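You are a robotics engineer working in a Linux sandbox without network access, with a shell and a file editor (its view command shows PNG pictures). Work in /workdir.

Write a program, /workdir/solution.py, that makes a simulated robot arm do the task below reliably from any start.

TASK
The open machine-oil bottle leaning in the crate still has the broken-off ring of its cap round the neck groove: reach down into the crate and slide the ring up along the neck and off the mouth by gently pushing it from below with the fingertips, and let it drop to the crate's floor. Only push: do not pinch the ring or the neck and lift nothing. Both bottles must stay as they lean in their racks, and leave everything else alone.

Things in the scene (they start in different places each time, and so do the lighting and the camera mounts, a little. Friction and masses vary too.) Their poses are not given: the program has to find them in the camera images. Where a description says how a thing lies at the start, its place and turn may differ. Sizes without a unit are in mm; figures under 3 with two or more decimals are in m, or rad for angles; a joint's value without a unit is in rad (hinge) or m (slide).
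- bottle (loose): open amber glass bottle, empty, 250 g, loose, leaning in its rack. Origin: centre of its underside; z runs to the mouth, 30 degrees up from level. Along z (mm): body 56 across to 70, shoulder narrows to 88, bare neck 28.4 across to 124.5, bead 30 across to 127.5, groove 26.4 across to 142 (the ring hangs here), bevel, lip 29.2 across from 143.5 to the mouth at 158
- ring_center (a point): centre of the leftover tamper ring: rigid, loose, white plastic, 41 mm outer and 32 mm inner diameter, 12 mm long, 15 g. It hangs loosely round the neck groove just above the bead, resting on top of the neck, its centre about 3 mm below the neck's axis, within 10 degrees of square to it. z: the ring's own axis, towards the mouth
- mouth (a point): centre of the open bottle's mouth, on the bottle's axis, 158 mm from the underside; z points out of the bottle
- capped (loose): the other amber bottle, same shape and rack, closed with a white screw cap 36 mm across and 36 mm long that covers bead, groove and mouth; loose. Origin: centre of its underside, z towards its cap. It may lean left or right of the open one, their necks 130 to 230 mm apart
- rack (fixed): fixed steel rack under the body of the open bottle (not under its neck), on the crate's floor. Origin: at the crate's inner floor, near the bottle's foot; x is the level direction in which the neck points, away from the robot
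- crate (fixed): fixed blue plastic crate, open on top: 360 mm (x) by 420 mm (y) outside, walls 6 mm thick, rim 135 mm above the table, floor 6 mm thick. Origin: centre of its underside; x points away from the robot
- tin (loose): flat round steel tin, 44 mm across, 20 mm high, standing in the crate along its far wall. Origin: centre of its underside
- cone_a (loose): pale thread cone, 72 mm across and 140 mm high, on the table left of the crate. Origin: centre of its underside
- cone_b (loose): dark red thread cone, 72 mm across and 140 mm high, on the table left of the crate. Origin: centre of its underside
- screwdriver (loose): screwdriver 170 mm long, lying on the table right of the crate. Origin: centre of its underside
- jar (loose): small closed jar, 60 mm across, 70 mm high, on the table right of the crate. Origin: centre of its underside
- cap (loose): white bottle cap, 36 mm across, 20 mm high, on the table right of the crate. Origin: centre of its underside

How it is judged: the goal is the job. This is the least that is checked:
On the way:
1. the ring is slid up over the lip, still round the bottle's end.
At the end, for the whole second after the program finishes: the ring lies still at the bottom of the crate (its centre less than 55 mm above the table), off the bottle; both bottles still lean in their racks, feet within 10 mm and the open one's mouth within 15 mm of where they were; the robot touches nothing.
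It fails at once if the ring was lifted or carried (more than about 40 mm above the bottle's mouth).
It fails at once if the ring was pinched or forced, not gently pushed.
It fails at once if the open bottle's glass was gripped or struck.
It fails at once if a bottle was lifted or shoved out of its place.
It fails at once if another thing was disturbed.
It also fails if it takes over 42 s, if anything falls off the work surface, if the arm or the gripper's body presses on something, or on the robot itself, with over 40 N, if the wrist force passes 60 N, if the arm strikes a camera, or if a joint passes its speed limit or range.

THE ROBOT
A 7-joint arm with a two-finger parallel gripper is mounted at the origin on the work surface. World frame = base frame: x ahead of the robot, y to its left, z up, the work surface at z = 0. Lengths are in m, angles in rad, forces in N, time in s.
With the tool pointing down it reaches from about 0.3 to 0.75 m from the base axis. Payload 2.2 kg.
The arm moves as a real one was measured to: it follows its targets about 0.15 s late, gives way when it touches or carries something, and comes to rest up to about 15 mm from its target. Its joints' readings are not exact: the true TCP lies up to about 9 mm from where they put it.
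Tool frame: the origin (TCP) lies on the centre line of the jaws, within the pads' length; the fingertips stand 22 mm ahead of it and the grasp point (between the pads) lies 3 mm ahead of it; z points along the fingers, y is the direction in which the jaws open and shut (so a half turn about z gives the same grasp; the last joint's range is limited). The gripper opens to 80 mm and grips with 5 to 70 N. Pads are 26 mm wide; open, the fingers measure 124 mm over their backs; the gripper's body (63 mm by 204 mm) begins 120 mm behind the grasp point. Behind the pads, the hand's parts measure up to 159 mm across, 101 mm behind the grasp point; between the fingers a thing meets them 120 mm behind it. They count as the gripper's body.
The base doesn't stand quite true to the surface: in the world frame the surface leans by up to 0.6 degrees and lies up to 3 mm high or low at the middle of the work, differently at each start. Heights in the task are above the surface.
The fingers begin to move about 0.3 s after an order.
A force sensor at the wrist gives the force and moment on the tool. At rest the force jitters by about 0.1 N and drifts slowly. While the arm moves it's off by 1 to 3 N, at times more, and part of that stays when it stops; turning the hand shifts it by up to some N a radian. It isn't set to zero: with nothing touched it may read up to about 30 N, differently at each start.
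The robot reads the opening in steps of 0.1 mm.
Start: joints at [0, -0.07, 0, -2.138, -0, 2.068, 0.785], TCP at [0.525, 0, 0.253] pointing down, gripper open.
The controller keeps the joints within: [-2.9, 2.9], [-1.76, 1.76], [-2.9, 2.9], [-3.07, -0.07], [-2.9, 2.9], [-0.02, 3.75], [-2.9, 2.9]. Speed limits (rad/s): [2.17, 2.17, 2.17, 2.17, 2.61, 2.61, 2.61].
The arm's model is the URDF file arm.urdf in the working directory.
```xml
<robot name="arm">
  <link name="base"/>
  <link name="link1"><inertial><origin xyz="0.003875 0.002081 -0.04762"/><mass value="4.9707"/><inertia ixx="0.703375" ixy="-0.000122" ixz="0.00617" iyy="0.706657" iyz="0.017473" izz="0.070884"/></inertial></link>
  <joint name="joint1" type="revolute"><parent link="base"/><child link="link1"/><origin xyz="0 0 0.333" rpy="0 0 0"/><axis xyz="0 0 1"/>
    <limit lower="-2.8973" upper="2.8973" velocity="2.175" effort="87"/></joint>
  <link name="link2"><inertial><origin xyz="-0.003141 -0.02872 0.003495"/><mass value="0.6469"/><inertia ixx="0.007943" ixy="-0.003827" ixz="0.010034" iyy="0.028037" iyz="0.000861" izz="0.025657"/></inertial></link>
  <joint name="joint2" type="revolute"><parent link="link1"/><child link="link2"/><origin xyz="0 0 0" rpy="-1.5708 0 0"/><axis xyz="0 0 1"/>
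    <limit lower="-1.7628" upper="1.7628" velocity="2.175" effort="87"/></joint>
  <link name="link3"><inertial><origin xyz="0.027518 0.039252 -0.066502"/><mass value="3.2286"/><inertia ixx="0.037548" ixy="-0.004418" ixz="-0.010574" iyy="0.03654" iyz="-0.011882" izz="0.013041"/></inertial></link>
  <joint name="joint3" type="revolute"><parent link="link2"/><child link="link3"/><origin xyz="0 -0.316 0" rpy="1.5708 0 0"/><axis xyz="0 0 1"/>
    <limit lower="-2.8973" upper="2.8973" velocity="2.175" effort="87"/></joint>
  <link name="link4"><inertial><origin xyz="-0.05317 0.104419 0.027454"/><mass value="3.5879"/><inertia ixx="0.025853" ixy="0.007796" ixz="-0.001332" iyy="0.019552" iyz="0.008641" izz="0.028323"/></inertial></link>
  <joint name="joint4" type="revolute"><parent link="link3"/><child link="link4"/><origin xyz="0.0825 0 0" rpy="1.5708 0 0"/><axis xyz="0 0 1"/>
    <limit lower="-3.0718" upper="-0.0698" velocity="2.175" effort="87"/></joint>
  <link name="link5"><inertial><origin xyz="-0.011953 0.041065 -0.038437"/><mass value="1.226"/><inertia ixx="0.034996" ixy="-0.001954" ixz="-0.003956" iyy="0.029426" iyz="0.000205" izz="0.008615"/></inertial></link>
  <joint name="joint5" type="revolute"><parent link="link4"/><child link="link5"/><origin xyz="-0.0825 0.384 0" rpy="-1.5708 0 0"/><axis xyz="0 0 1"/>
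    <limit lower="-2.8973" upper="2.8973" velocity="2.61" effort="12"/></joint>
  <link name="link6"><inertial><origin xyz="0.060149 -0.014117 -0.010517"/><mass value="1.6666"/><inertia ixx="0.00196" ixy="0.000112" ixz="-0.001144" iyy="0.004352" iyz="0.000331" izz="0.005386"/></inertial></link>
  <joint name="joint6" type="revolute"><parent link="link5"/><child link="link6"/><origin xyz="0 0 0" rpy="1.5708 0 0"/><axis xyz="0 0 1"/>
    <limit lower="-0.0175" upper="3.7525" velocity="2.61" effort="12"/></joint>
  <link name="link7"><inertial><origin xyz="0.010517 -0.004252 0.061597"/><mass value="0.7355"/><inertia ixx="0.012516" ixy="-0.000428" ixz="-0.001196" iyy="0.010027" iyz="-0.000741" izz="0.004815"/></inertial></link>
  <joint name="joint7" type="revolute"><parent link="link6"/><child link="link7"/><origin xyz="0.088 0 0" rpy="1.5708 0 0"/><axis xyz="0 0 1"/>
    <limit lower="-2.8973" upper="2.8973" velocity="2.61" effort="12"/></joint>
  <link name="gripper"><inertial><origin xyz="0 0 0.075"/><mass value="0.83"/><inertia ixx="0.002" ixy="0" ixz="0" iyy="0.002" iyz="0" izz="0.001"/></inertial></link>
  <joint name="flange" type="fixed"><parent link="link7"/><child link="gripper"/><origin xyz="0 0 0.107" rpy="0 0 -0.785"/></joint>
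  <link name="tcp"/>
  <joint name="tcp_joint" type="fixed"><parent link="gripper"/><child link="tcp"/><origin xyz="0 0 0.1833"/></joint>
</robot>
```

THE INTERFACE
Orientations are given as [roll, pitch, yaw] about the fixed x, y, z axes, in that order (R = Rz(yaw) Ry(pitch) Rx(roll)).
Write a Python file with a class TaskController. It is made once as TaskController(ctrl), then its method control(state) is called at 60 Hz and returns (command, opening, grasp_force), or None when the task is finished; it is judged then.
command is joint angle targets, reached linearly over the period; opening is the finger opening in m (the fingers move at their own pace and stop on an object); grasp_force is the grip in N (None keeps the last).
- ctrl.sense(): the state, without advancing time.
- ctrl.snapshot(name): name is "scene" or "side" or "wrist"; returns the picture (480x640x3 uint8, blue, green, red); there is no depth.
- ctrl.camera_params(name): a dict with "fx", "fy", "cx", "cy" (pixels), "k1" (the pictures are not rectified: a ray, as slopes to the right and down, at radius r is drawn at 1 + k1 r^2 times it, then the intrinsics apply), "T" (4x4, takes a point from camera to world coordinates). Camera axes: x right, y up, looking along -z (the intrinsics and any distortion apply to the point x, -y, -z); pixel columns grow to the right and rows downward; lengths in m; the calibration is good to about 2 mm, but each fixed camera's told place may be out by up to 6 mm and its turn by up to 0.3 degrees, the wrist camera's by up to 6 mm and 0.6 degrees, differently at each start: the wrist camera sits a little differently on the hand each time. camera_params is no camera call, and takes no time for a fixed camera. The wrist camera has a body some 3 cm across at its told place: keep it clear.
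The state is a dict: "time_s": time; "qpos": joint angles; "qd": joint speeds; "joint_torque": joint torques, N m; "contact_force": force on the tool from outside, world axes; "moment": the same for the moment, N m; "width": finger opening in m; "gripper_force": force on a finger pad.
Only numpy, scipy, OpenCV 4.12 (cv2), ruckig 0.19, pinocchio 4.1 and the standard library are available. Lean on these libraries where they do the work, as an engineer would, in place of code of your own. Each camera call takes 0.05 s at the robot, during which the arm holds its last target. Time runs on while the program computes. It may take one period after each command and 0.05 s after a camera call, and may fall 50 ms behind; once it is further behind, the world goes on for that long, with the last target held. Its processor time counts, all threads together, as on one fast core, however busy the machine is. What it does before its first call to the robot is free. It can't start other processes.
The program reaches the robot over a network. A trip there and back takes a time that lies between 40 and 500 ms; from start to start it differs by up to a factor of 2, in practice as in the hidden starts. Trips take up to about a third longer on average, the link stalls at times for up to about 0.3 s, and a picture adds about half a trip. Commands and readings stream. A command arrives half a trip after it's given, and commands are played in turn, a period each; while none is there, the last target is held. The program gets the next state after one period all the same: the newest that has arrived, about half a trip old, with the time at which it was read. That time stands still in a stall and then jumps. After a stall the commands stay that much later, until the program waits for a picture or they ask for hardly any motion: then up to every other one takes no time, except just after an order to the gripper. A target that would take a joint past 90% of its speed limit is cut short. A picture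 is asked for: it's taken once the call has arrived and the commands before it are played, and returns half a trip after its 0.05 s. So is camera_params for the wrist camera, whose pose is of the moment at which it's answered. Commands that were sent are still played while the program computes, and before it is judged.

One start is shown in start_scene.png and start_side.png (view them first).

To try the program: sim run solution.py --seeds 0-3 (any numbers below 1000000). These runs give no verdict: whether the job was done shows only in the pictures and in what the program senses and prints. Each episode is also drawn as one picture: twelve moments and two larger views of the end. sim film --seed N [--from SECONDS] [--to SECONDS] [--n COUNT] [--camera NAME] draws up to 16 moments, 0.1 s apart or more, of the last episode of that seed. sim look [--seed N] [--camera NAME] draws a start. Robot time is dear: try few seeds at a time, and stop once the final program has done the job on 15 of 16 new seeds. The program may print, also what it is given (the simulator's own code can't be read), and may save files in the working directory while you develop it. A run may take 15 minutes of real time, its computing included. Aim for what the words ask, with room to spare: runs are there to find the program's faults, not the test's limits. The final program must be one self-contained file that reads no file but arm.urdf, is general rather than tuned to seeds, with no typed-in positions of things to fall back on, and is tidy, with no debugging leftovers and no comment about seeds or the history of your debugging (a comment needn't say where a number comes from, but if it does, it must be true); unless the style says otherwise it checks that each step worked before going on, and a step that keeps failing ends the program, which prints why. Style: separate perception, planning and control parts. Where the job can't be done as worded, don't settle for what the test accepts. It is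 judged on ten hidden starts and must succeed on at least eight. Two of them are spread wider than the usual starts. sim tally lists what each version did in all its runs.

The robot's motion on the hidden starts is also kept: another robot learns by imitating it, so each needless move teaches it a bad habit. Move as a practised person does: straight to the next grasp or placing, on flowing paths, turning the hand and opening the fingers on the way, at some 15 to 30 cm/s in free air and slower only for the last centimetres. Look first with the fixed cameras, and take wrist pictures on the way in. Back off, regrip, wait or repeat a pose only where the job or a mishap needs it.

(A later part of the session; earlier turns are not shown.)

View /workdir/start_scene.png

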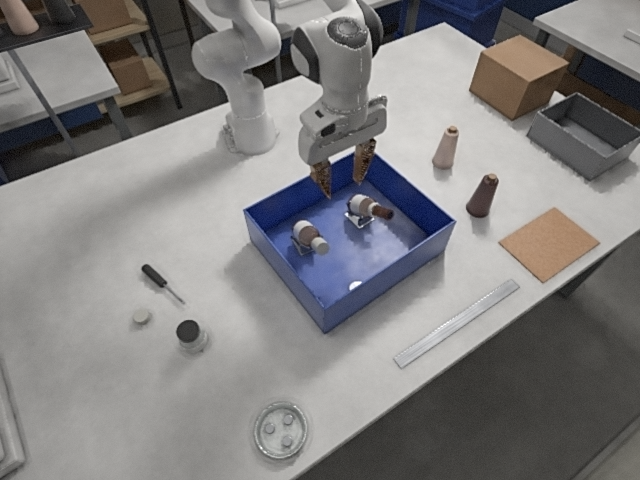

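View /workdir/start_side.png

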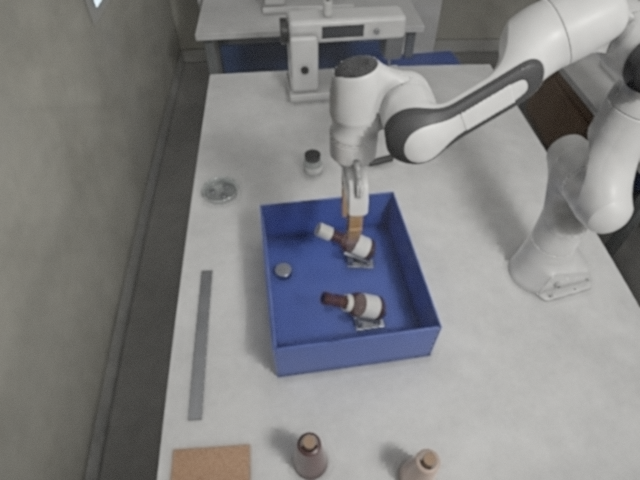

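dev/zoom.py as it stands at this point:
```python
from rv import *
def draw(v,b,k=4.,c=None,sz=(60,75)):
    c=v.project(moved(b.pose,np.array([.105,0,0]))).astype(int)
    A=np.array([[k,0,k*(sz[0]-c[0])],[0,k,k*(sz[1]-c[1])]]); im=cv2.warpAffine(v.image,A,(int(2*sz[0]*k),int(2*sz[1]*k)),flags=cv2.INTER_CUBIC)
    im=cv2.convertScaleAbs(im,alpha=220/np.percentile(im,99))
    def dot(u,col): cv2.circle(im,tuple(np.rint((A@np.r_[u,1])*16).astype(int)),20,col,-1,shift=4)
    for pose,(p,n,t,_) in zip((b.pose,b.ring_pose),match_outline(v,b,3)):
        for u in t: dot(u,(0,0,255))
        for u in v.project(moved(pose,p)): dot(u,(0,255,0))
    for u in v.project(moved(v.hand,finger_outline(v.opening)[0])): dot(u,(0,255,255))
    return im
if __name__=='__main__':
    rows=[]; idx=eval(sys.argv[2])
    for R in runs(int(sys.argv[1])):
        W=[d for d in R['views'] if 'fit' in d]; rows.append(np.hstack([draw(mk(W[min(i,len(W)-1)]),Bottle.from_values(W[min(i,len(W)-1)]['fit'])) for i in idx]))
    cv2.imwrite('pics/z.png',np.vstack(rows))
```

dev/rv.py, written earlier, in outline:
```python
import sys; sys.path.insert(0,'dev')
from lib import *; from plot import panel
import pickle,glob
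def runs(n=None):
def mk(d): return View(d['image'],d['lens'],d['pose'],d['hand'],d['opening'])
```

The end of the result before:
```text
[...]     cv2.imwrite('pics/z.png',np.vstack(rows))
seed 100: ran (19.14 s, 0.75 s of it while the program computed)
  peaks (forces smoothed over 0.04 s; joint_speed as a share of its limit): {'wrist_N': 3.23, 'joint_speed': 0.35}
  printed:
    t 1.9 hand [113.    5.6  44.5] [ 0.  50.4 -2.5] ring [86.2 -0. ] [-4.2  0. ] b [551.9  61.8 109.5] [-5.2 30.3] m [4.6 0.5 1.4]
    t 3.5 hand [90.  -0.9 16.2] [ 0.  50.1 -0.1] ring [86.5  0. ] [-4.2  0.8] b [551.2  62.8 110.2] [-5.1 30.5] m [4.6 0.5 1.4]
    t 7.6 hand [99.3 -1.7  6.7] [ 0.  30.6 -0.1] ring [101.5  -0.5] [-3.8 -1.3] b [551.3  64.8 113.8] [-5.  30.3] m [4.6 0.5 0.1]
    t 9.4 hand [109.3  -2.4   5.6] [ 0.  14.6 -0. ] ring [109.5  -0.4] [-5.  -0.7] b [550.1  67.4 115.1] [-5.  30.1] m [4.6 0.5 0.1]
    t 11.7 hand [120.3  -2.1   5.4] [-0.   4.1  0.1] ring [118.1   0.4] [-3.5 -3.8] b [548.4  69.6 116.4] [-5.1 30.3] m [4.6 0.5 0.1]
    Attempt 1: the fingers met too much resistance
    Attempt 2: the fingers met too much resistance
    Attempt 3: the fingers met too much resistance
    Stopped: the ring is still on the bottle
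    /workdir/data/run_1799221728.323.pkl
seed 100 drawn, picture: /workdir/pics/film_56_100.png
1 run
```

```bash
cd /workdir && python3 dev/rv.py 1; cp pics/z.png pics/z1.png; python3 dev/zoom.py 1 "(1,2,3,4)"; python3 - <<'E'
import sys; sys.path.insert(0,'dev')
from rv import *
R=runs(1)[0]; L=R['log']
for l in L[::10]:
    s=l[0]
    if s['time_s']>3.4:
        B=Bottle.from_values(l[3]).pose; H=K.hand(s['qpos']); r,p=placement_of(H,B)
        print('%.2f'%s['time_s'],p[:3]*1e3,'sl %.0f roll %.1f'%(np.degrees(p[4]),np.degrees(r)),'w %.1f pad %.2f rise %.2f'%(s['width']*1e3,s['gripper_force'],l[5]),(s['contact_force']-L[200][0]['contact_force'])@B[:3,:3], s['qpos'])
E
```

View /workdir/pics/z.png

View /workdir/pics/y.png

```text
3.62 [90.01 -0.94 16.2 ] sl 50 roll 2.8 w 29.0 pad 0.00 rise 0.09 [0.18 0.16 0.25] [ 0.04  0.3   0.04 -1.96  0.08  1.92  0.89]
3.79 [89.92 -0.92 16.16] sl 50 roll 2.8 w 29.0 pad 0.00 rise 0.25 [ 0.33 -0.19 -0.01] [ 0.04  0.3   0.04 -1.96  0.08  1.92  0.89]
3.96 [88.83 -0.72 15.59] sl 50 roll 2.8 w 29.0 pad 0.00 rise 0.19 [0.18 0.22 0.22] [ 0.04  0.3   0.04 -1.96  0.08  1.92  0.89]
4.12 [87.23 -0.38 14.67] sl 50 roll 2.8 w 29.0 pad 0.00 rise 0.25 [0.21 0.62 0.04] [ 0.05  0.3   0.04 -1.97  0.08  1.93  0.89]
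4.29 [85.71 -0.1  13.67] sl 50 roll 2.8 w 29.0 pad 0.00 rise 0.08 [0.06 0.13 0.14] [ 0.05  0.3   0.04 -1.97  0.08  1.94  0.89]
4.46 [84.78 -0.04 12.99] sl 50 roll 2.7 w 29.0 pad 0.00 rise 0.19 [ 0.09  0.16 -0.1 ] [ 0.05  0.3   0.04 -1.98  0.08  1.94  0.89]
4.62 [84.23 -0.01 12.43] sl 50 roll 2.7 w 29.0 pad 0.00 rise 0.27 [0. 0. 0.] [ 0.05  0.3   0.04 -1.98  0.08  1.94  0.89]
4.79 [82.53 -0.   10.94] sl 50 roll 2.7 w 29.0 pad 0.11 rise 0.24 [0.52 0.18 0.31] [ 0.05  0.3   0.04 -1.98  0.08  1.94  0.89]
4.96 [82.38  0.02 10.7 ] sl 50 roll 2.7 w 29.0 pad 0.35 rise 0.74 [0.42 0.16 0.44] [ 0.05  0.3   0.04 -1.98  0.08  1.94  0.89]
5.12 [82.69  0.09 10.72] sl 50 roll 2.8 w 29.0 pad 0.11 rise 0.46 [ 0.17 -0.16  0.37] [ 0.05  0.3   0.04 -1.98  0.08  1.94  0.89]
5.29 [83.33  0.23 10.17] sl 50 roll 2.8 w 29.0 pad 0.05 rise 0.30 [-0.07 -0.02  0.27] [ 0.05  0.3   0.04 -1.97  0.08  1.94  0.89]
5.46 [84.27  0.23  9.59] sl 50 roll 2.8 w 29.0 pad 0.02 rise 0.55 [-0.07 -0.04 -0.26] [ 0.05  0.3   0.04 -1.97  0.08  1.94  0.89]
5.62 [85.15  0.11  9.18] sl 50 roll 2.8 w 29.0 pad 0.04 rise 0.56 [ 0.11 -0.12  0.02] [ 0.05  0.3   0.04 -1.97  0.08  1.94  0.89]
5.79 [86.84 -0.09  9.23] sl 49 roll 2.7 w 29.0 pad 0.05 rise 0.41 [ 0.04 -0.06 -0.  ] [ 0.05  0.29  0.04 -1.98  0.08  1.96  0.89]
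5.96 [88.67 -0.09  9.66] sl 48 roll 2.7 w 29.0 pad 0.05 rise 0.32 [0.19 0.28 0.  ] [ 0.05  0.28  0.04 -2.    0.08  1.98  0.89]
6.12 [90.25 -0.1   9.75] sl 47 roll 2.7 w 29.0 pad 0.05 rise 0.25 [ 0.2  -0.01  0.27] [ 0.05  0.26  0.04 -2.02  0.08  2.01  0.89]
6.29 [91.6  -0.11  9.58] sl 46 roll 2.7 w 29.0 pad 0.06 rise 0.34 [0.18 0.05 0.23] [ 0.05  0.25  0.04 -2.04  0.08  2.04  0.89]
6.46 [93.02 -0.11  9.53] sl 44 roll 2.7 w 29.0 pad 0.09 rise 0.23 [-0.13  0.41 -0.12] [ 0.05  0.22  0.04 -2.08  0.08  2.08  0.89]
6.62 [94.62 -0.04  9.59] sl 41 roll 2.7 w 29.0 pad 0.13 rise 0.36 [0.31 0.11 0.47] [ 0.05  0.19  0.04 -2.13  0.07  2.14  0.9 ]
6.79 [96.18  0.12  9.56] sl 38 roll 2.7 w 29.0 pad 0.20 rise 0.24 [-0.33  0.25  0.34] [ 0.06  0.15  0.04 -2.19  0.07  2.21  0.9 ]
6.96 [97.61  0.3   9.5 ] sl 35 roll 2.7 w 29.0 pad 0.28 rise 0.68 [-0.14  0.51  0.5 ] [ 0.06  0.12  0.04 -2.24  0.07  2.28  0.91]
7.12 [98.88  0.4   9.42] sl 33 roll 2.7 w 29.0 pad 0.27 rise 0.27 [-0.09  0.38  0.21] [ 0.06  0.09  0.05 -2.29  0.06  2.34  0.92]
7.29 [99.82  0.32  9.22] sl 31 roll 2.7 w 29.0 pad 0.21 rise 0.15 [-0.07  0.2   0.32] [ 0.06  0.07  0.05 -2.31  0.06  2.38  0.92]
7.72 [99.29 -1.72  6.75] sl 31 roll 2.6 w 29.0 pad 0.19 rise 0.22 [-0.07  0.54  0.16] [ 0.06  0.07  0.05 -2.32  0.05  2.39  0.92]
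7.88 [99.16 -1.77  6.86] sl 31 roll 2.6 w 29.0 pad 0.13 rise 0.29 [-0.15  0.23  0.23] [ 0.07  0.07  0.05 -2.32  0.05  2.39  0.92]
8.05 [99.91 -1.8   6.82] sl 30 roll 2.6 w 29.0 pad 0.19 rise 0.32 [0.22 0.53 0.37] [ 0.07  0.06  0.05 -2.34  0.05  2.42  0.93]
8.22 [100.9   -1.52   6.97] sl 28 roll 2.6 w 29.0 pad 0.18 rise 0.17 [0.28 0.22 0.37] [ 0.07  0.04  0.05 -2.38  0.05  2.47  0.93]
8.38 [102.33  -1.29   7.04] sl 25 roll 2.6 w 29.0 pad 0.15 rise 0.28 [-0.02  0.19  0.41] [ 0.07  0.02  0.05 -2.42  0.04  2.53  0.94]
8.55 [103.96  -1.04   7.06] sl 23 roll 2.6 w 29.0 pad 0.13 rise 0.07 [-0.11  0.21  0.52] [ 0.07 -0.    0.05 -2.46  0.03  2.6   0.96]
8.72 [105.58  -0.69   7.12] sl 20 roll 2.6 w 29.0 pad 0.10 rise 0.20 [ 0.35  0.4  -0.09] [ 0.07 -0.02  0.05 -2.5   0.01  2.67  0.97]
8.88 [107.03  -0.38   7.22] sl 18 roll 2.7 w 29.0 pad 0.10 rise 0.53 [-0.38  0.13  0.54] [ 0.07 -0.03  0.06 -2.54 -0.    2.73  0.99]
9.05 [108.14  -0.07   7.32] sl 16 roll 2.7 w 29.0 pad 0.09 rise 0.24 [-0.15  0.36  0.52] [ 0.07 -0.04  0.06 -2.57 -0.02  2.78  1.  ]
9.22 [108.71   0.14   7.39] sl 15 roll 2.8 w 29.0 pad 0.09 rise 0.27 [0.06 0.07 0.29] [ 0.07 -0.05  0.06 -2.58 -0.03  2.8   1.01]
9.66 [109.19  -2.45   5.57] sl 15 roll 2.7 w 29.0 pad 0.05 rise 0.09 [-0.08  0.13  0.23] [ 0.07 -0.05  0.06 -2.58 -0.03  2.81  1.01]
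9.82 [109.23  -2.2    5.66] sl 14 roll 2.7 w 29.0 pad 0.05 rise 0.28 [ 0.22 -0.1   0.18] [ 0.07 -0.05  0.06 -2.58 -0.03  2.81  1.02]
9.99 [109.5   -1.34   5.51] sl 14 roll 2.8 w 29.0 pad 0.06 rise 0.22 [0.16 0.06 0.43] [ 0.07 -0.05  0.06 -2.6  -0.04  2.84  1.03]
10.16 [109.77  -0.43   5.41] sl 13 roll 2.8 w 29.0 pad 0.12 rise 0.44 [-0.3  -0.19  0.08] [ 0.07 -0.05  0.06 -2.61 -0.06  2.87  1.04]
10.32 [110.22  -0.21   5.5 ] sl 12 roll 2.9 w 29.0 pad 0.09 rise 0.25 [-0.07  0.24  0.21] [ 0.07 -0.06  0.06 -2.63 -0.07  2.89  1.05]
10.49 [111.21  -0.02   6.26] sl 11 roll 3.0 w 29.0 pad 0.06 rise 0.18 [-0.05 -0.05 -0.04] [ 0.07 -0.06  0.06 -2.64 -0.08  2.92  1.07]
10.66 [111.88   0.1    7.26] sl 10 roll 3.0 w 29.0 pad 0.25 rise 0.40 [-0.34  0.21 -0.01] [ 0.07 -0.07  0.06 -2.65 -0.1   2.94  1.08]
10.82 [113.62   0.13   8.32] sl 9 roll 3.1 w 29.0 pad 0.06 rise 0.07 [ 0.02 -0.01  0.23] [ 0.06 -0.07  0.07 -2.66 -0.11  2.96  1.09]
10.99 [115.45   0.05   8.84] sl 8 roll 3.3 w 29.0 pad 0.06 rise 0.31 [0.09 0.21 0.15] [ 0.06 -0.07  0.07 -2.67 -0.13  2.99  1.11]
11.16 [116.99   0.06   8.82] sl 6 roll 3.5 w 29.0 pad 0.06 rise 0.34 [-0.16  0.56  0.12] [ 0.05 -0.07  0.07 -2.69 -0.16  3.03  1.13]
11.32 [118.41   0.07   8.23] sl 5 roll 3.8 w 29.0 pad 0.06 rise 0.39 [-0.04  0.43  0.06] [ 0.03 -0.07  0.07 -2.7  -0.2   3.08  1.16]
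11.49 [119.24   0.09   7.48] sl 4 roll 4.1 w 29.0 pad 0.06 rise 0.33 [ 0.13  0.09 -0.07] [ 0.02 -0.06  0.08 -2.71 -0.22  3.11  1.17]
11.92 [120.29  -2.06   5.17] sl 4 roll 4.2 w 29.0 pad 0.07 rise 0.15 [-0.03  0.2  -0.1 ] [ 0.02 -0.06  0.08 -2.71 -0.23  3.12  1.18]
12.08 [120.25  -1.78   5.15] sl 4 roll 4.2 w 29.0 pad 0.11 rise 0.15 [-0.39 -0.16  0.05] [ 0.02 -0.06  0.08 -2.71 -0.23  3.12  1.18]
12.25 [120.33  -1.05   5.14] sl 4 roll 4.2 w 31.8 pad 0.05 rise 0.34 [-0.29  0.13  0.01] [ 0.02 -0.06  0.08 -2.71 -0.23  3.12  1.18]
12.42 [120.3   -0.13   5.06] sl 4 roll 4.3 w 32.3 pad 0.10 rise 0.19 [-0.    0.05  0.18] [ 0.02 -0.06  0.08 -2.71 -0.24  3.12  1.19]
12.58 [120.15  -0.19   4.33] sl 4 roll 4.3 w 32.3 pad 0.15 rise 0.34 [-0.01 -0.02  0.42] [ 0.02 -0.06  0.08 -2.71 -0.24  3.12  1.19]
12.75 [120.52  -0.81   0.6 ] sl 4 roll 4.4 w 32.3 pad 0.52 rise 0.95 [ 0.24 -0.9   0.8 ] [ 0.01 -0.04  0.08 -2.71 -0.24  3.13  1.19]
12.92 [120.83  -1.62  -4.6 ] sl 4 roll 4.5 w 32.5 pad 0.64 rise 0.93 [-0.37 -0.93  0.48] [ 0.01 -0.02  0.08 -2.7  -0.25  3.14  1.2 ]
13.08 [120.95  -1.71  -9.55] sl 4 roll 4.6 w 32.5 pad 0.67 rise 1.22 [-0.05 -1.6   0.31] [ 0.01 -0.    0.08 -2.69 -0.26  3.15  1.2 ]
13.25 [120.98  -1.45 -12.28] sl 4 roll 4.7 w 32.5 pad 0.79 rise 1.17 [-0.17 -1.41  0.07] [ 0.01  0.01  0.08 -2.69 -0.27  3.16  1.2 ]
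13.42 [121.19  -1.25 -12.41] sl 4 roll 4.7 w 32.5 pad 0.83 rise 0.58 [-0.11 -1.4   0.39] [ 0.01  0.01  0.08 -2.69 -0.27  3.16  1.2 ]
13.58 [121.88  -0.83 -12.49] sl 4 roll 4.7 w 32.5 pad 0.83 rise 0.29 [-0.29 -1.22  0.07] [ 0.01  0.01  0.08 -2.68 -0.27  3.16  1.2 ]
13.75 [123.51  -0.41 -12.44] sl 4 roll 4.7 w 32.5 pad 0.81 rise 0.15 [-0.44 -1.38  0.02] [ 0.01  0.01  0.08 -2.68 -0.26  3.15  1.2 ]
13.92 [125.15  -0.16 -12.4 ] sl 4 roll 4.6 w 32.5 pad 1.03 rise 0.59 [-0.55 -1.01 -0.37] [ 0.01  0.01  0.08 -2.67 -0.26  3.15  1.2 ]
14.08 [126.53   0.09 -12.48] sl 4 roll 4.6 w 32.5 pad 1.23 rise 1.00 [-1.12 -0.92 -0.2 ] [ 0.01  0.01  0.08 -2.67 -0.26  3.14  1.19]
14.25 [128.32   0.38 -12.54] sl 4 roll 4.5 w 32.5 pad 1.49 rise 1.18 [-1.39 -0.94 -0.26] [ 0.01  0.01  0.08 -2.66 -0.25  3.13  1.19]
14.42 [128.67   0.65 -12.17] sl 4 roll 4.5 w 32.5 pad 1.52 rise 1.14 [-1.07 -0.44 -1.08] [ 0.01  0.01  0.08 -2.66 -0.25  3.13  1.19]
14.58 [128.66   1.04  -5.74] sl 4 roll 4.4 w 32.5 pad 1.62 rise 1.41 [-0.99 -0.14 -1.74] [ 0.01 -0.01  0.08 -2.67 -0.23  3.12  1.18]
14.75 [129.19   1.84   4.97] sl 4 roll 4.2 w 32.5 pad 1.84 rise 1.56 [-1.05  0.39 -1.63] [ 0.02 -0.05  0.09 -2.69 -0.21  3.09  1.17]
14.92 [128.73   1.41  16.41] sl 4 roll 3.9 w 32.5 pad 2.60 rise 1.35 [-1.59 -0.04 -1.38] [ 0.03 -0.1   0.08 -2.7  -0.19  3.06  1.16]
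15.08 [128.66   0.61  26.21] sl 4 roll 3.7 w 32.5 pad 2.88 rise 0.81 [-1.86 -0.69 -1.16] [ 0.04 -0.14  0.08 -2.72 -0.17  3.04  1.14]
15.25 [129.04   0.02  32.  ] sl 4 roll 3.6 w 32.5 pad 2.94 rise 0.63 [-1.3  -0.55 -1.7 ] [ 0.05 -0.16  0.08 -2.72 -0.17  3.02  1.14]
15.42 [129.25  -0.2   32.65] sl 4 roll 3.6 w 32.5 pad 2.88 rise 0.54 [-1.31 -0.14 -1.85] [ 0.05 -0.16  0.08 -2.72 -0.16  3.02  1.14]
15.58 [129.57  -0.19  33.03] sl 4 roll 3.6 w 32.5 pad 2.93 rise 0.63 [-1.64 -0.08 -2.25] [ 0.05 -0.16  0.08 -2.72 -0.16  3.02  1.14]
15.75 [130.16  -0.14  38.35] sl 4 roll 3.5 w 32.5 pad 2.58 rise 0.42 [-1.43 -0.11 -2.14] [ 0.05 -0.18  0.07 -2.73 -0.16  3.    1.13]
15.92 [130.65  -0.25  48.06] sl 4 roll 3.4 w 31.5 pad 5.89 rise 0.38 [-1.21 -0.13 -2.1 ] [ 0.06 -0.22  0.07 -2.74 -0.14  2.97  1.12]
16.08 [131.3    0.03  59.18] sl 4 roll 3.4 w 31.2 pad 5.73 rise 0.49 [-1.39 -0.23 -2.64] [ 0.07 -0.26  0.06 -2.74 -0.13  2.94  1.12]
16.25 [131.91   0.34  69.32] sl 4 roll 3.3 w 31.1 pad 5.60 rise 0.38 [-1.57  0.3  -2.12] [ 0.08 -0.3   0.06 -2.75 -0.12  2.91  1.11]
16.42 [132.38   0.54  76.14] sl 4 roll 3.3 w 31.1 pad 5.66 rise 0.54 [-0.97  0.13 -2.2 ] [ 0.09 -0.32  0.06 -2.75 -0.11  2.89  1.1 ]
16.58 [132.24   0.41  77.58] sl 4 roll 3.3 w 31.1 pad 5.67 rise 0.36 [-1.36  0.28 -2.37] [ 0.09 -0.33  0.06 -2.76 -0.11  2.88  1.1 ]
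16.75 [132.29   0.34  77.64] sl 4 roll 3.3 w 31.1 pad 5.64 rise 0.43 [-1.1   0.19 -2.85] [ 0.09 -0.33  0.06 -2.76 -0.11  2.88  1.1 ]
16.92 [132.59  -0.1   81.66] sl 4 roll 3.3 w 31.1 pad 5.72 rise 0.55 [-1.19  0.66 -2.66] [ 0.09 -0.34  0.06 -2.76 -0.11  2.87  1.1 ]
17.08 [133.22   0.01  90.77] sl 4 roll 3.2 w 31.1 pad 5.68 rise 0.16 [-1.41  0.36 -2.31] [ 0.1  -0.37  0.05 -2.76 -0.1   2.84  1.1 ]
17.25 [133.95   0.04 101.82] sl 4 roll 3.2 w 31.1 pad 5.66 rise 0.29 [-0.94  0.34 -2.73] [ 0.1  -0.41  0.05 -2.77 -0.09  2.81  1.09]
17.42 [134.64   0.03 112.39] sl 4 roll 3.2 w 31.1 pad 5.67 rise 0.33 [-1.36  0.11 -2.25] [ 0.11 -0.45  0.05 -2.77 -0.09  2.77  1.09]
17.58 [135.21   0.03 120.21] sl 4 roll 3.2 w 31.1 pad 5.66 rise 0.43 [-1.27  0.12 -2.15] [ 0.11 -0.48  0.05 -2.77 -0.08  2.74  1.08]
```

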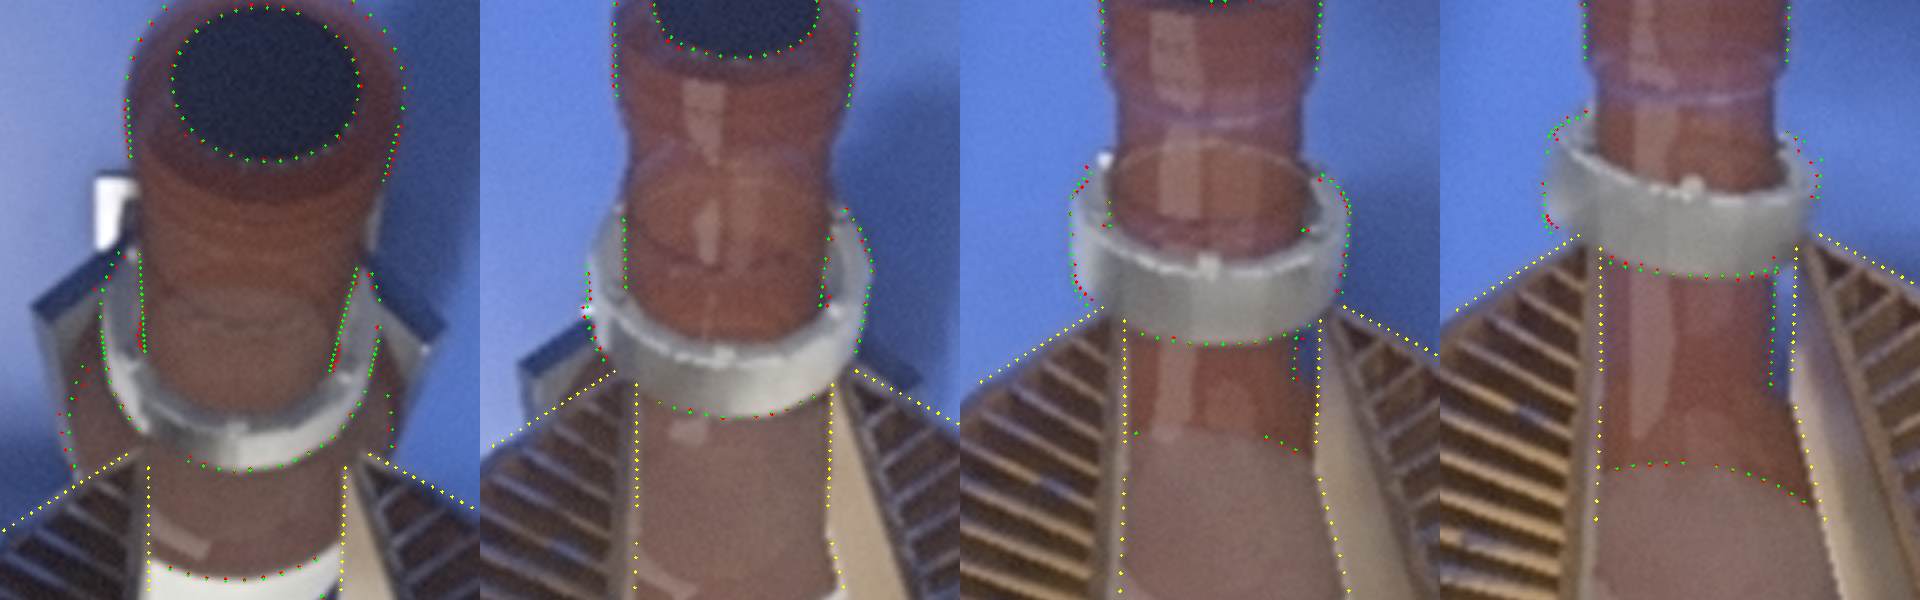

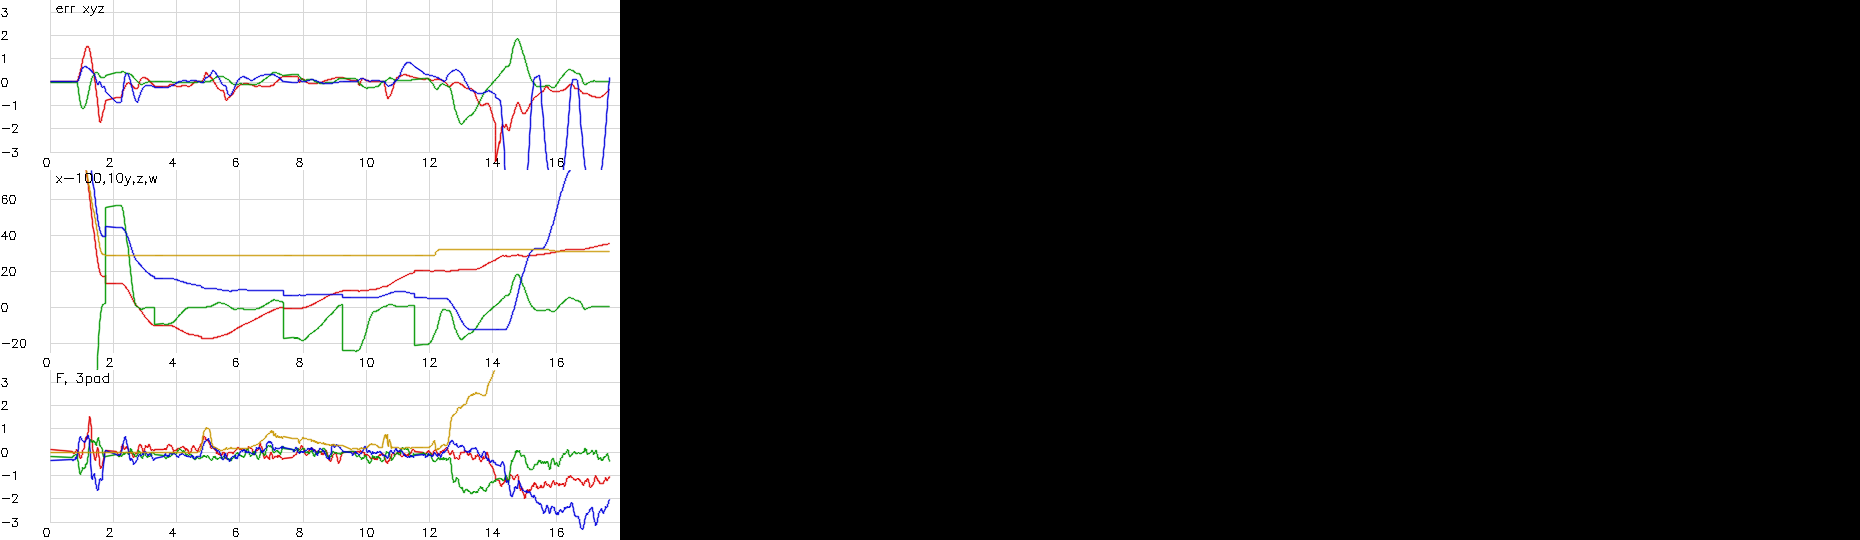

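```bash
cd /workdir && ls data data/old; cat > dev/t20.py <<'E'
import sys; sys.path.insert(0,'dev')
from rv import *
for f in sorted(glob.glob('data/old/run_*')+glob.glob('data/run_*')):
    R=pickle.load(open(f,'rb')); W=[d for d in R['views'] if 'fit' in d]
    if len(W)<2: continue
    print(f)
    b0=Bottle.from_values(W[1]['fit'])
    for d in W:
        b=Bottle.from_values(d['fit']); r,p=placement_of(d['hand'],b.pose)
        print('  sl %5.1f'%np.degrees(p[4]),'hand',p[:3]*1e3,'drift',(b.place-b0.place)@b0.pose[:3,:3]*1e3,'ring %.1f yaw %.1f'%(b.ring_rear*1e3,np.degrees(b.ring_yaw)),d['state']['qpos'])
E
python3 dev/t20.py
```

```text
data:
arm_1799218568.102.pkl
arm_1799218568.297.pkl
arm_1799218568.536.pkl
old
run_1799221197.754.pkl
run_1799221249.821.pkl
run_1799221300.646.pkl
run_1799221551.764.pkl
run_1799221552.320.pkl
run_1799221728.323.pkl
start_1799218204.035.pkl
start_1799218204.289.pkl
start_1799218205.364.pkl
start_1799218207.116.pkl
start_1799218210.644.pkl
start_1799218210.752.pkl
start_1799218211.629.pkl
start_1799218214.854.pkl
start_1799218216.352.pkl
start_1799218217.534.pkl
start_1799218218.571.pkl
start_1799218220.666.pkl
start_1799218221.709.pkl
start_1799218223.639.pkl
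start_1799218224.278.pkl
start_1799218226.209.pkl

data/old:
run_1799219342.150.pkl
run_1799219343.366.pkl
run_1799219343.416.pkl
run_1799219994.758.pkl
run_1799219995.716.pkl
run_1799220298.855.pkl
run_1799220335.774.pkl
run_1799220374.113.pkl
run_1799220408.207.pkl
run_1799220445.857.pkl
run_1799220524.476.pkl
run_1799220574.679.pkl
run_1799220630.460.pkl
run_1799220704.810.pkl
run_1799220705.604.pkl
run_1799220706.759.pkl
run_1799220778.914.pkl
run_1799220833.754.pkl
run_1799220916.491.pkl
run_1799220941.749.pkl
run_1799220941.781.pkl
run_1799220943.035.pkl
run_1799221045.687.pkl
data/old/run_1799219994.758.pkl
  sl  54.7 hand [109.01   1.17  39.05] drift [-0.14 -0.56 -0.88] ring 84.0 yaw -0.7 [-0.06  0.36 -0.03 -1.78  0.22  1.75  0.83]
  sl  54.3 hand [90.59 -0.69 13.23] drift [0. 0. 0.] ring 83.9 yaw -2.3 [-0.05  0.38 -0.03 -1.83  0.23  1.83  0.83]
  sl  54.2 hand [89.93 -0.34  6.1 ] drift [0.53 0.18 0.3 ] ring 87.7 yaw -2.8 [-0.05  0.4  -0.03 -1.82  0.23  1.84  0.83]
  sl  53.7 hand [118.69   1.66  35.32] drift [ 1.51 -0.71 -0.12] ring 83.8 yaw -1.5 [-0.06  0.37 -0.03 -1.75  0.22  1.75  0.83]
  sl  53.9 hand [91.28 -0.7  14.27] drift [ 1.1  -0.03 -0.05] ring 83.5 yaw -1.9 [-0.05  0.38 -0.03 -1.83  0.23  1.83  0.83]
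  sl  54.4 hand [90.12 -0.24  5.87] drift [2.01 0.1  0.48] ring 88.3 yaw -2.7 [-0.05  0.41 -0.03 -1.81  0.23  1.84  0.83]
  sl  53.6 hand [119.48   1.53  35.24] drift [ 2.73 -1.06  0.06] ring 83.7 yaw -0.3 [-0.06  0.38 -0.03 -1.74  0.22  1.75  0.83]
  sl  54.4 hand [91.34 -0.92 13.99] drift [ 2.31 -0.1   0.71] ring 83.9 yaw -0.5 [-0.06  0.39 -0.03 -1.82  0.23  1.83  0.83]
  sl  53.6 hand [91.27 -0.37  6.37] drift [ 1.74 -0.    0.13] ring 83.0 yaw -1.2 [-0.05  0.4  -0.03 -1.82  0.23  1.84  0.83]
data/old/run_1799219995.716.pkl
  sl  54.8 hand [127.09   4.87  37.6 ] drift [-0.67 -1.17 -1.18] ring 88.1 yaw -1.8 [-0.25  0.71 -0.16 -1.22  0.04  1.5   0.49]
  sl  54.1 hand [92.36 -0.98 14.55] drift [0. 0. 0.] ring 87.6 yaw -0.7 [-0.22  0.64 -0.17 -1.42 -0.    1.67  0.46]
  sl  54.1 hand [90.44 -0.09  6.64] drift [0.2  0.08 0.01] ring 90.1 yaw -1.0 [-0.22  0.66 -0.17 -1.42 -0.    1.68  0.46]
  sl  53.9 hand [120.87   0.94  33.55] drift [ 0.82 -0.89  0.53] ring 85.8 yaw -1.7 [-0.22  0.66 -0.17 -1.31 -0.    1.58  0.46]
  sl  54.0 hand [94.51 -0.58 15.79] drift [-1.64 -0.41 -0.27] ring 87.2 yaw -4.5 [-0.22  0.64 -0.17 -1.43 -0.    1.68  0.46]
  sl  54.2 hand [90.11  0.04  6.16] drift [-1.16 -0.29  0.02] ring 91.2 yaw -2.4 [-0.22  0.65 -0.17 -1.43 -0.    1.69  0.46]
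  sl  27.7 hand [101.96  -0.01   3.86] drift [-0.16  0.24 -1.68] ring 101.2 yaw 2.1 [-0.25  0.32 -0.16 -1.99  0.12  2.32  0.35]
  sl   3.5 hand [120.31   1.27 -13.06] drift [-0.26 -1.02 -0.33] ring 118.5 yaw 6.9 [-0.36  0.23 -0.   -2.31  0.66  2.9  -0.13]
data/old/run_1799220298.855.pkl
  sl  50.3 hand [124.96   4.25  42.44] drift [-0.52 -1.36 -0.75] ring 86.5 yaw 0.7 [-0.24  0.6  -0.17 -1.38  0.05  1.63  0.48]
  sl  50.1 hand [90.56 -1.38 16.48] drift [0. 0. 0.] ring 86.9 yaw 1.2 [-0.22  0.57 -0.17 -1.54  0.01  1.77  0.45]
  sl  50.0 hand [83.06 -0.35 10.35] drift [0.22 0.26 0.15] ring 86.6 yaw 1.1 [-0.22  0.57 -0.17 -1.57  0.01  1.8   0.45]
data/old/run_1799220335.774.pkl
  sl  50.6 hand [108.58   1.02  42.65] drift [-0.11 -0.56 -1.  ] ring 86.2 yaw -0.8 [-0.05  0.29 -0.03 -1.88  0.22  1.84  0.84]
  sl  50.2 hand [90.59 -0.54 16.04] drift [0. 0. 0.] ring 86.2 yaw -0.8 [-0.05  0.32 -0.03 -1.93  0.23  1.93  0.83]
  sl  49.9 hand [82.44 -0.34  9.46] drift [-0.38  0.29  0.07] ring 86.4 yaw 0.4 [-0.04  0.32 -0.02 -1.96  0.24  1.96  0.83]
data/old/run_1799220374.113.pkl
  sl  50.6 hand [121.18   7.36  40.69] drift [-0.17 -1.67 -1.  ] ring 86.1 yaw 0.2 [-0.18  0.78 -0.11 -1.08  0.02  1.51  0.57]
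  sl  50.1 hand [91.01 -1.6  16.26] drift [0. 0. 0.] ring 86.7 yaw 0.3 [-0.17  0.72 -0.12 -1.27 -0.    1.66  0.54]
  sl  50.0 hand [82.84 -0.32 10.18] drift [-0.18  0.33  0.03] ring 86.3 yaw 0.6 [-0.16  0.71 -0.12 -1.32 -0.    1.69  0.54]
data/old/run_1799220408.207.pkl
  sl  50.5 hand [125.71   0.46  40.48] drift [-0.32 -1.81 -0.49] ring 86.4 yaw 0.8 [-0.13  0.26 -0.13 -1.92 -0.2   1.88  0.48]
  sl  50.1 hand [90.57 -1.66 16.15] drift [0. 0. 0.] ring 86.4 yaw 1.1 [-0.13  0.25 -0.14 -2.04 -0.25  2.02  0.47]
  sl  50.0 hand [83.79 -0.25 10.92] drift [0.17 0.34 0.15] ring 86.2 yaw 0.3 [-0.13  0.25 -0.14 -2.06 -0.25  2.04  0.48]
data/old/run_1799220445.857.pkl
  sl  50.9 hand [118.25   3.43  41.57] drift [-0.19 -1.11 -0.83] ring 86.1 yaw -0.2 [-0.06  0.67 -0.07 -1.27 -0.14  1.63  0.56]
  sl  50.3 hand [90.69 -1.23 16.34] drift [0. 0. 0.] ring 86.3 yaw 0.2 [-0.07  0.65 -0.08 -1.4  -0.15  1.75  0.56]
  sl  50.0 hand [82.36 -0.28  9.58] drift [-0.04  0.3   0.18] ring 86.5 yaw 0.4 [-0.07  0.64 -0.08 -1.44 -0.14  1.79  0.56]
data/old/run_1799220524.476.pkl
  sl  50.3 hand [126.35   5.14  43.08] drift [-0.49 -1.57 -0.82] ring 86.4 yaw 0.1 [-0.24  0.6  -0.17 -1.38  0.05  1.62  0.48]
  sl  50.1 hand [89.69 -1.58 15.92] drift [0. 0. 0.] ring 86.9 yaw 1.0 [-0.22  0.57 -0.17 -1.55  0.01  1.78  0.45]
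  sl  31.6 hand [98.95 -0.58  7.37] drift [0.86 0.86 0.98] ring 100.8 yaw 1.3 [-0.24  0.33 -0.17 -1.95  0.09  2.24  0.38]
  sl  12.8 hand [109.4   -0.76   4.03] drift [1.16 1.64 3.11] ring 110.7 yaw -1.3 [-0.29  0.19 -0.12 -2.27  0.35  2.71  0.13]
  sl   4.5 hand [120.44   1.16 -13.77] drift [0.6  1.31 4.94] ring 120.8 yaw 1.2 [-0.35  0.22 -0.   -2.32  0.7   2.92 -0.18]
data/old/run_1799220574.679.pkl
  sl  50.6 hand [109.5    1.08  42.82] drift [ 0.44 -0.63 -0.67] ring 86.3 yaw -0.8 [-0.05  0.29 -0.03 -1.88  0.22  1.84  0.84]
  sl  50.1 hand [90.44 -0.67 16.29] drift [0. 0. 0.] ring 86.3 yaw -1.0 [-0.05  0.31 -0.03 -1.93  0.23  1.93  0.83]
  sl  31.3 hand [99.58 -1.44  7.06] drift [0.19 1.57 1.66] ring 101.4 yaw 0.4 [-0.01  0.1  -0.02 -2.28  0.23  2.39  0.85]
  sl  12.9 hand [109.02  -2.56   3.41] drift [0.54 3.91 5.3 ] ring 111.1 yaw -0.5 [ 0.03 -0.02  0.01 -2.57  0.22  2.89  0.91]
  sl   4.1 hand [121.28  -1.53 -13.35] drift [-0.47  5.13  6.7 ] ring 122.3 yaw 1.0 [ 0.04  0.05  0.03 -2.64  0.18  3.18  0.96]
data/old/run_1799220630.460.pkl
  sl  50.4 hand [126.68   0.45  40.53] drift [-0.31 -1.89 -0.57] ring 86.4 yaw 0.7 [-0.13  0.26 -0.13 -1.91 -0.2   1.88  0.48]
  sl  50.1 hand [90.04 -1.7  16.09] drift [0. 0. 0.] ring 86.4 yaw 0.8 [-0.13  0.25 -0.14 -2.04 -0.25  2.02  0.47]
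  sl  31.8 hand [98.51 -0.46  7.8 ] drift [0.91 0.94 0.86] ring 99.1 yaw -0.2 [-0.18  0.06 -0.15 -2.34 -0.16  2.43  0.37]
  sl  12.9 hand [109.59  -0.67   4.17] drift [1.19 1.54 2.98] ring 110.3 yaw 0.2 [-0.19 -0.04 -0.18 -2.6   0.19  2.88  0.02]
  sl   3.9 hand [123.15   1.84 -12.97] drift [-1.61  0.19  4.31] ring 121.5 yaw 2.5 [-0.08  0.03 -0.18 -2.59  1.    3.06 -0.67]
data/old/run_1799220704.810.pkl
  sl  11.3 hand [121.06  12.01  47.66] drift [ 0.7  -0.79  0.11] ring 126.7 yaw 0.6 [-0.14 -0.14 -0.31 -2.57  0.42  2.7   0.38]
  sl  13.0 hand [115.85  -0.74  15.29] drift [0. 0. 0.] ring 126.3 yaw 0.6 [-0.13 -0.02 -0.31 -2.52  0.48  2.73  0.25]
data/old/run_1799220705.604.pkl
  sl  11.6 hand [112.06   3.14  40.36] drift [-0.21 -0.49  0.12] ring 127.2 yaw -0.6 [-0.08 -0.16 -0.16 -2.63  0.02  2.79  0.35]
  sl  13.2 hand [114.91  -0.63  14.75] drift [0. 0. 0.] ring 126.8 yaw -0.9 [-0.08 -0.06 -0.15 -2.58  0.01  2.81  0.33]
data/old/run_1799220706.759.pkl
  sl  11.7 hand [113.22   3.78  43.02] drift [ 0.25 -0.25 -0.01] ring 126.1 yaw 0.1 [-0.18 -0.14 -0.31 -2.55  0.27  2.67  0.24]
  sl  13.3 hand [115.4   -0.25  14.83] drift [0. 0. 0.] ring 125.6 yaw -0.1 [-0.16 -0.03 -0.31 -2.5   0.31  2.7   0.19]
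data/old/run_1799220778.914.pkl
  sl  50.4 hand [126.68   0.45  40.53] drift [-0.3  -1.91 -0.55] ring 86.4 yaw 0.7 [-0.13  0.26 -0.13 -1.91 -0.2   1.88  0.48]
  sl  50.1 hand [90.07 -1.7  16.12] drift [0. 0. 0.] ring 86.4 yaw 1.0 [-0.13  0.25 -0.14 -2.04 -0.25  2.02  0.47]
  sl  31.8 hand [98.49 -0.45  7.78] drift [0.94 0.91 0.87] ring 99.0 yaw -0.1 [-0.18  0.06 -0.15 -2.34 -0.16  2.43  0.37]
  sl  15.1 hand [108.41  -0.73   5.21] drift [1.4  1.59 2.81] ring 109.2 yaw -0.3 [-0.2  -0.04 -0.18 -2.58  0.11  2.83  0.09]
  sl   3.6 hand [121.61   1.71   6.42] drift [-1.11  0.06  3.78] ring 121.1 yaw -1.9 [-0.06 -0.05 -0.22 -2.65  0.83  3.05 -0.53]
data/old/run_1799220833.754.pkl
  sl  50.6 hand [122.24   7.35  40.68] drift [-0.48 -1.68 -1.17] ring 86.1 yaw 0.5 [-0.18  0.78 -0.11 -1.08  0.02  1.51  0.57]
  sl  50.1 hand [89.82 -1.57 16.13] drift [0. 0. 0.] ring 86.6 yaw 0.1 [-0.17  0.72 -0.12 -1.28 -0.    1.66  0.54]
  sl  31.6 hand [98.55 -0.52  8.5 ] drift [0.85 1.04 0.65] ring 97.0 yaw 0.5 [-0.18  0.44 -0.11 -1.77  0.06  2.18  0.49]
  sl  13.9 hand [107.42   0.29   5.45] drift [2.31 0.85 1.84] ring 105.8 yaw 6.3 [-0.22  0.29 -0.07 -2.09  0.2   2.63  0.35]
  sl   4.3 hand [119.91   0.07   5.75] drift [1.76 0.82 3.35] ring 117.7 yaw 5.5 [-0.27  0.26  0.01 -2.22  0.41  2.88  0.18]
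data/old/run_1799220916.491.pkl
  sl  50.9 hand [119.39   3.33  41.53] drift [ 0.04 -1.06 -0.77] ring 86.1 yaw 0.1 [-0.06  0.68 -0.07 -1.26 -0.14  1.62  0.56]
  sl  50.2 hand [89.97 -1.15 16.34] drift [0. 0. 0.] ring 86.3 yaw -0.0 [-0.07  0.65 -0.08 -1.4  -0.15  1.75  0.56]
  sl  31.4 hand [98.8  -0.83  8.65] drift [0.49 1.25 0.27] ring 97.1 yaw -3.1 [-0.11  0.39 -0.06 -1.85 -0.1   2.26  0.52]
  sl  14.6 hand [108.48  -1.96   5.45] drift [0.97 2.87 1.78] ring 106.8 yaw -5.5 [-0.17  0.27 -0.03 -2.16  0.02  2.71  0.39]
  sl   4.1 hand [119.35  -0.89   5.81] drift [1.01 3.81 3.31] ring 116.9 yaw -6.7 [-0.26  0.24  0.08 -2.3   0.24  3.    0.19]
  sl  51.1 hand [121.36  -0.36  42.9 ] drift [ 0.1  -1.1  -1.08] ring 86.1 yaw -0.8 [-0.1   0.68 -0.   -1.25 -0.21  1.61  0.59]
  sl  50.2 hand [89.87 -1.17 15.78] drift [0.27 0.18 0.14] ring 86.7 yaw 0.2 [-0.12  0.65 -0.   -1.4  -0.19  1.75  0.59]
  sl  31.5 hand [98.81 -0.51  8.42] drift [0.72 1.46 0.79] ring 91.4 yaw -0.7 [-0.18  0.39  0.02 -1.86 -0.14  2.26  0.56]
data/old/run_1799220941.749.pkl
  sl   3.2 hand [109.13  -3.32  38.33] drift [ 0.27  0.05 -0.48] ring 127.0 yaw 0.0 [-0.01 -0.09  0.12 -2.65 -0.16  3.03  1.17]
  sl   4.5 hand [118.33   0.2  -14.16] drift [0. 0. 0.] ring 126.7 yaw -0.1 [-0.01  0.11  0.1  -2.54 -0.26  3.1   1.21]
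data/old/run_1799220941.781.pkl
  sl   4.2 hand [115.63  -0.72  41.23] drift [-0.44 -0.56 -1.03] ring 128.0 yaw 0.0 [ 0.01 -0.01  0.04 -2.54 -0.09  2.99  0.92]
  sl   3.8 hand [118.36  -0.56 -14.62] drift [0. 0. 0.] ring 126.7 yaw 0.0 [ 0.01  0.18  0.02 -2.45 -0.13  3.09  0.95]
data/old/run_1799220943.035.pkl
  sl   3.6 hand [113.1   -9.23  35.64] drift [1.14 0.72 0.79] ring 127.0 yaw 0.8 [ 0.06  0.03  0.32 -2.48 -0.7   2.93  2.04]
  sl   4.0 hand [119.22   0.98 -13.11] drift [0. 0. 0.] ring 126.9 yaw 0.1 [ 0.1   0.21  0.26 -2.35 -0.9   2.94  2.21]
data/old/run_1799221045.687.pkl
  sl  50.9 hand [119.39   3.33  41.53] drift [ 0.04 -1.06 -0.77] ring 86.1 yaw 0.1 [-0.06  0.68 -0.07 -1.26 -0.14  1.62  0.56]
  sl  50.2 hand [89.97 -1.15 16.34] drift [0. 0. 0.] ring 86.3 yaw -0.0 [-0.07  0.65 -0.08 -1.4  -0.15  1.75  0.56]
  sl  50.1 hand [83.12 -0.41 11.11] drift [0.13 0.28 0.18] ring 86.7 yaw 0.2 [-0.07  0.64 -0.08 -1.44 -0.15  1.78  0.56]
  sl  50.2 hand [83.72 -0.26  9.68] drift [0.37 0.34 0.48] ring 86.6 yaw 0.1 [-0.07  0.65 -0.07 -1.43 -0.15  1.78  0.56]
  sl  50.2 hand [85.61 -0.22  9.64] drift [0.46 0.27 0.39] ring 89.0 yaw -0.4 [-0.07  0.65 -0.07 -1.42 -0.15  1.77  0.56]
  sl  50.2 hand [87.92 -0.15  9.86] drift [0.24 0.14 0.15] ring 90.4 yaw -1.0 [-0.07  0.66 -0.07 -1.41 -0.15  1.77  0.56]
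  sl  50.3 hand [90.76 -0.09  9.91] drift [0.44 0.09 0.17] ring 93.3 yaw -1.3 [-0.07  0.66 -0.07 -1.39 -0.14  1.76  0.56]
  sl  50.2 hand [93.92  0.02  9.99] drift [ 0.3  -0.03  0.05] ring 96.2 yaw -0.9 [-0.07  0.67 -0.07 -1.37 -0.14  1.75  0.56]
  sl  50.1 hand [97.27  0.05 10.17] drift [-0.12 -0.12 -0.16] ring 99.0 yaw -1.3 [-0.07  0.68 -0.07 -1.36 -0.14  1.74  0.56]
  sl  43.7 hand [98.51  0.02  9.73] drift [-0.11  0.12 -0.15] ring 98.9 yaw -0.7 [-0.08  0.57 -0.07 -1.54 -0.13  1.92  0.56]
  sl  37.6 hand [98.83 -0.43  9.18] drift [-0.05  0.7   0.09] ring 99.5 yaw -1.6 [-0.1   0.47 -0.06 -1.71 -0.12  2.09  0.54]
  sl  31.4 hand [98.95 -0.75  8.47] drift [0.19 1.3  0.4 ] ring 99.6 yaw -0.9 [-0.12  0.39 -0.06 -1.86 -0.1   2.26  0.52]
data/run_1799221197.754.pkl
  sl  50.6 hand [122.08   7.34  41.17] drift [-0.21 -1.75 -1.14] ring 86.1 yaw 0.3 [-0.18  0.78 -0.11 -1.08  0.02  1.51  0.57]
  sl  50.1 hand [89.86 -1.84 16.37] drift [0. 0. 0.] ring 86.7 yaw 0.3 [-0.17  0.72 -0.12 -1.28 -0.    1.66  0.54]
  sl  30.4 hand [99.26 -1.05  7.73] drift [0.98 1.2  1.24] ring 100.6 yaw 0.0 [-0.18  0.43 -0.11 -1.8   0.07  2.21  0.48]
  sl  14.7 hand [108.33  -1.11   5.59] drift [1.39 2.24 2.99] ring 109.2 yaw -1.5 [-0.22  0.29 -0.07 -2.1   0.21  2.64  0.35]
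  sl   3.8 hand [119.61  -0.15   5.57] drift [0.94 2.3  4.33] ring 120.1 yaw 0.3 [-0.28  0.25  0.03 -2.24  0.45  2.92  0.13]
data/run_1799221249.821.pkl
  sl  50.9 hand [119.     3.37  41.72] drift [-0.01 -1.1  -0.78] ring 86.1 yaw -0.1 [-0.06  0.68 -0.07 -1.26 -0.14  1.62  0.56]
  sl  50.2 hand [89.84 -1.23 16.63] drift [0. 0. 0.] ring 86.5 yaw -0.0 [-0.07  0.65 -0.08 -1.4  -0.15  1.75  0.56]
  sl  30.5 hand [99.73 -0.91  8.26] drift [0.05 1.38 0.44] ring 100.4 yaw -1.1 [-0.12  0.38 -0.06 -1.87 -0.09  2.29  0.52]
  sl  14.6 hand [108.6   -1.37   5.93] drift [0.29 2.75 1.61] ring 109.1 yaw -1.1 [-0.17  0.26 -0.03 -2.16  0.02  2.71  0.39]
  sl   4.2 hand [119.02  -0.22   5.16] drift [0.3  3.13 3.28] ring 118.0 yaw -0.6 [-0.26  0.24  0.08 -2.3   0.24  3.    0.18]
data/run_1799221300.646.pkl
  sl  50.6 hand [108.88   0.93  42.17] drift [ 0.43 -0.64 -0.66] ring 86.4 yaw -0.7 [-0.05  0.29 -0.03 -1.88  0.22  1.84  0.84]
  sl  50.1 hand [90.34 -0.64 16.58] drift [0. 0. 0.] ring 86.1 yaw -0.4 [-0.05  0.31 -0.03 -1.93  0.23  1.93  0.83]
  sl  30.4 hand [99.39 -1.48  7.26] drift [0.07 1.74 1.84] ring 101.1 yaw 1.4 [-0.01  0.09 -0.01 -2.3   0.23  2.41  0.85]
  sl  14.8 hand [108.76  -2.52   4.93] drift [0.13 3.77 4.73] ring 110.2 yaw -1.0 [ 0.02 -0.01  0.01 -2.55  0.22  2.83  0.9 ]
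  sl   3.7 hand [120.8   -1.9    5.83] drift [-0.76  5.37  6.3 ] ring 120.5 yaw 2.8 [ 0.03 -0.02  0.03 -2.68  0.16  3.14  0.97]
data/run_1799221551.764.pkl
  sl   4.3 hand [110.49  -1.73  37.55] drift [ 1.55 -0.51 -0.21] ring 127.0 yaw 0.1 [-0.04 -0.2   0.27 -2.78 -0.36  3.03  1.12]
  sl   4.1 hand [119.77  -0.65 -13.46] drift [0. 0. 0.] ring 126.8 yaw -0.1 [-0.17  0.02  0.31 -2.66 -0.65  3.13  1.24]
data/run_1799221552.320.pkl
  sl   3.8 hand [115.77 -13.39  37.87] drift [ 2.38 -0.13  0.9 ] ring 127.1 yaw 0.6 [ 0.01 -0.21  0.4  -2.73 -0.41  2.94  1.47]
  sl   3.7 hand [121.04  -0.29 -12.22] drift [0. 0. 0.] ring 126.4 yaw -0.0 [-0.14  0.02  0.46 -2.6  -0.87  3.02  1.81]
data/run_1799221728.323.pkl
  sl  50.4 hand [113.05   5.64  44.53] drift [ 0.32 -0.98 -0.97] ring 86.2 yaw 0.0 [ 0.03  0.27  0.04 -1.9   0.11  1.83  0.9 ]
  sl  50.1 hand [90.01 -0.95 16.2 ] drift [0. 0. 0.] ring 86.5 yaw 0.8 [ 0.04  0.3   0.04 -1.96  0.08  1.92  0.89]
  sl  30.6 hand [99.3  -1.73  6.75] drift [1.76 1.94 3.17] ring 101.5 yaw -1.3 [ 0.06  0.07  0.05 -2.32  0.06  2.39  0.92]
  sl  14.6 hand [109.31  -2.42   5.58] drift [1.2  4.43 5.06] ring 109.5 yaw -0.7 [ 0.07 -0.05  0.06 -2.58 -0.03  2.81  1.01]
  sl   4.1 hand [120.26  -2.08   5.35] drift [0.2 6.5 7.1] ring 118.1 yaw -3.8 [ 0.02 -0.06  0.08 -2.72 -0.23  3.12  1.18]
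```

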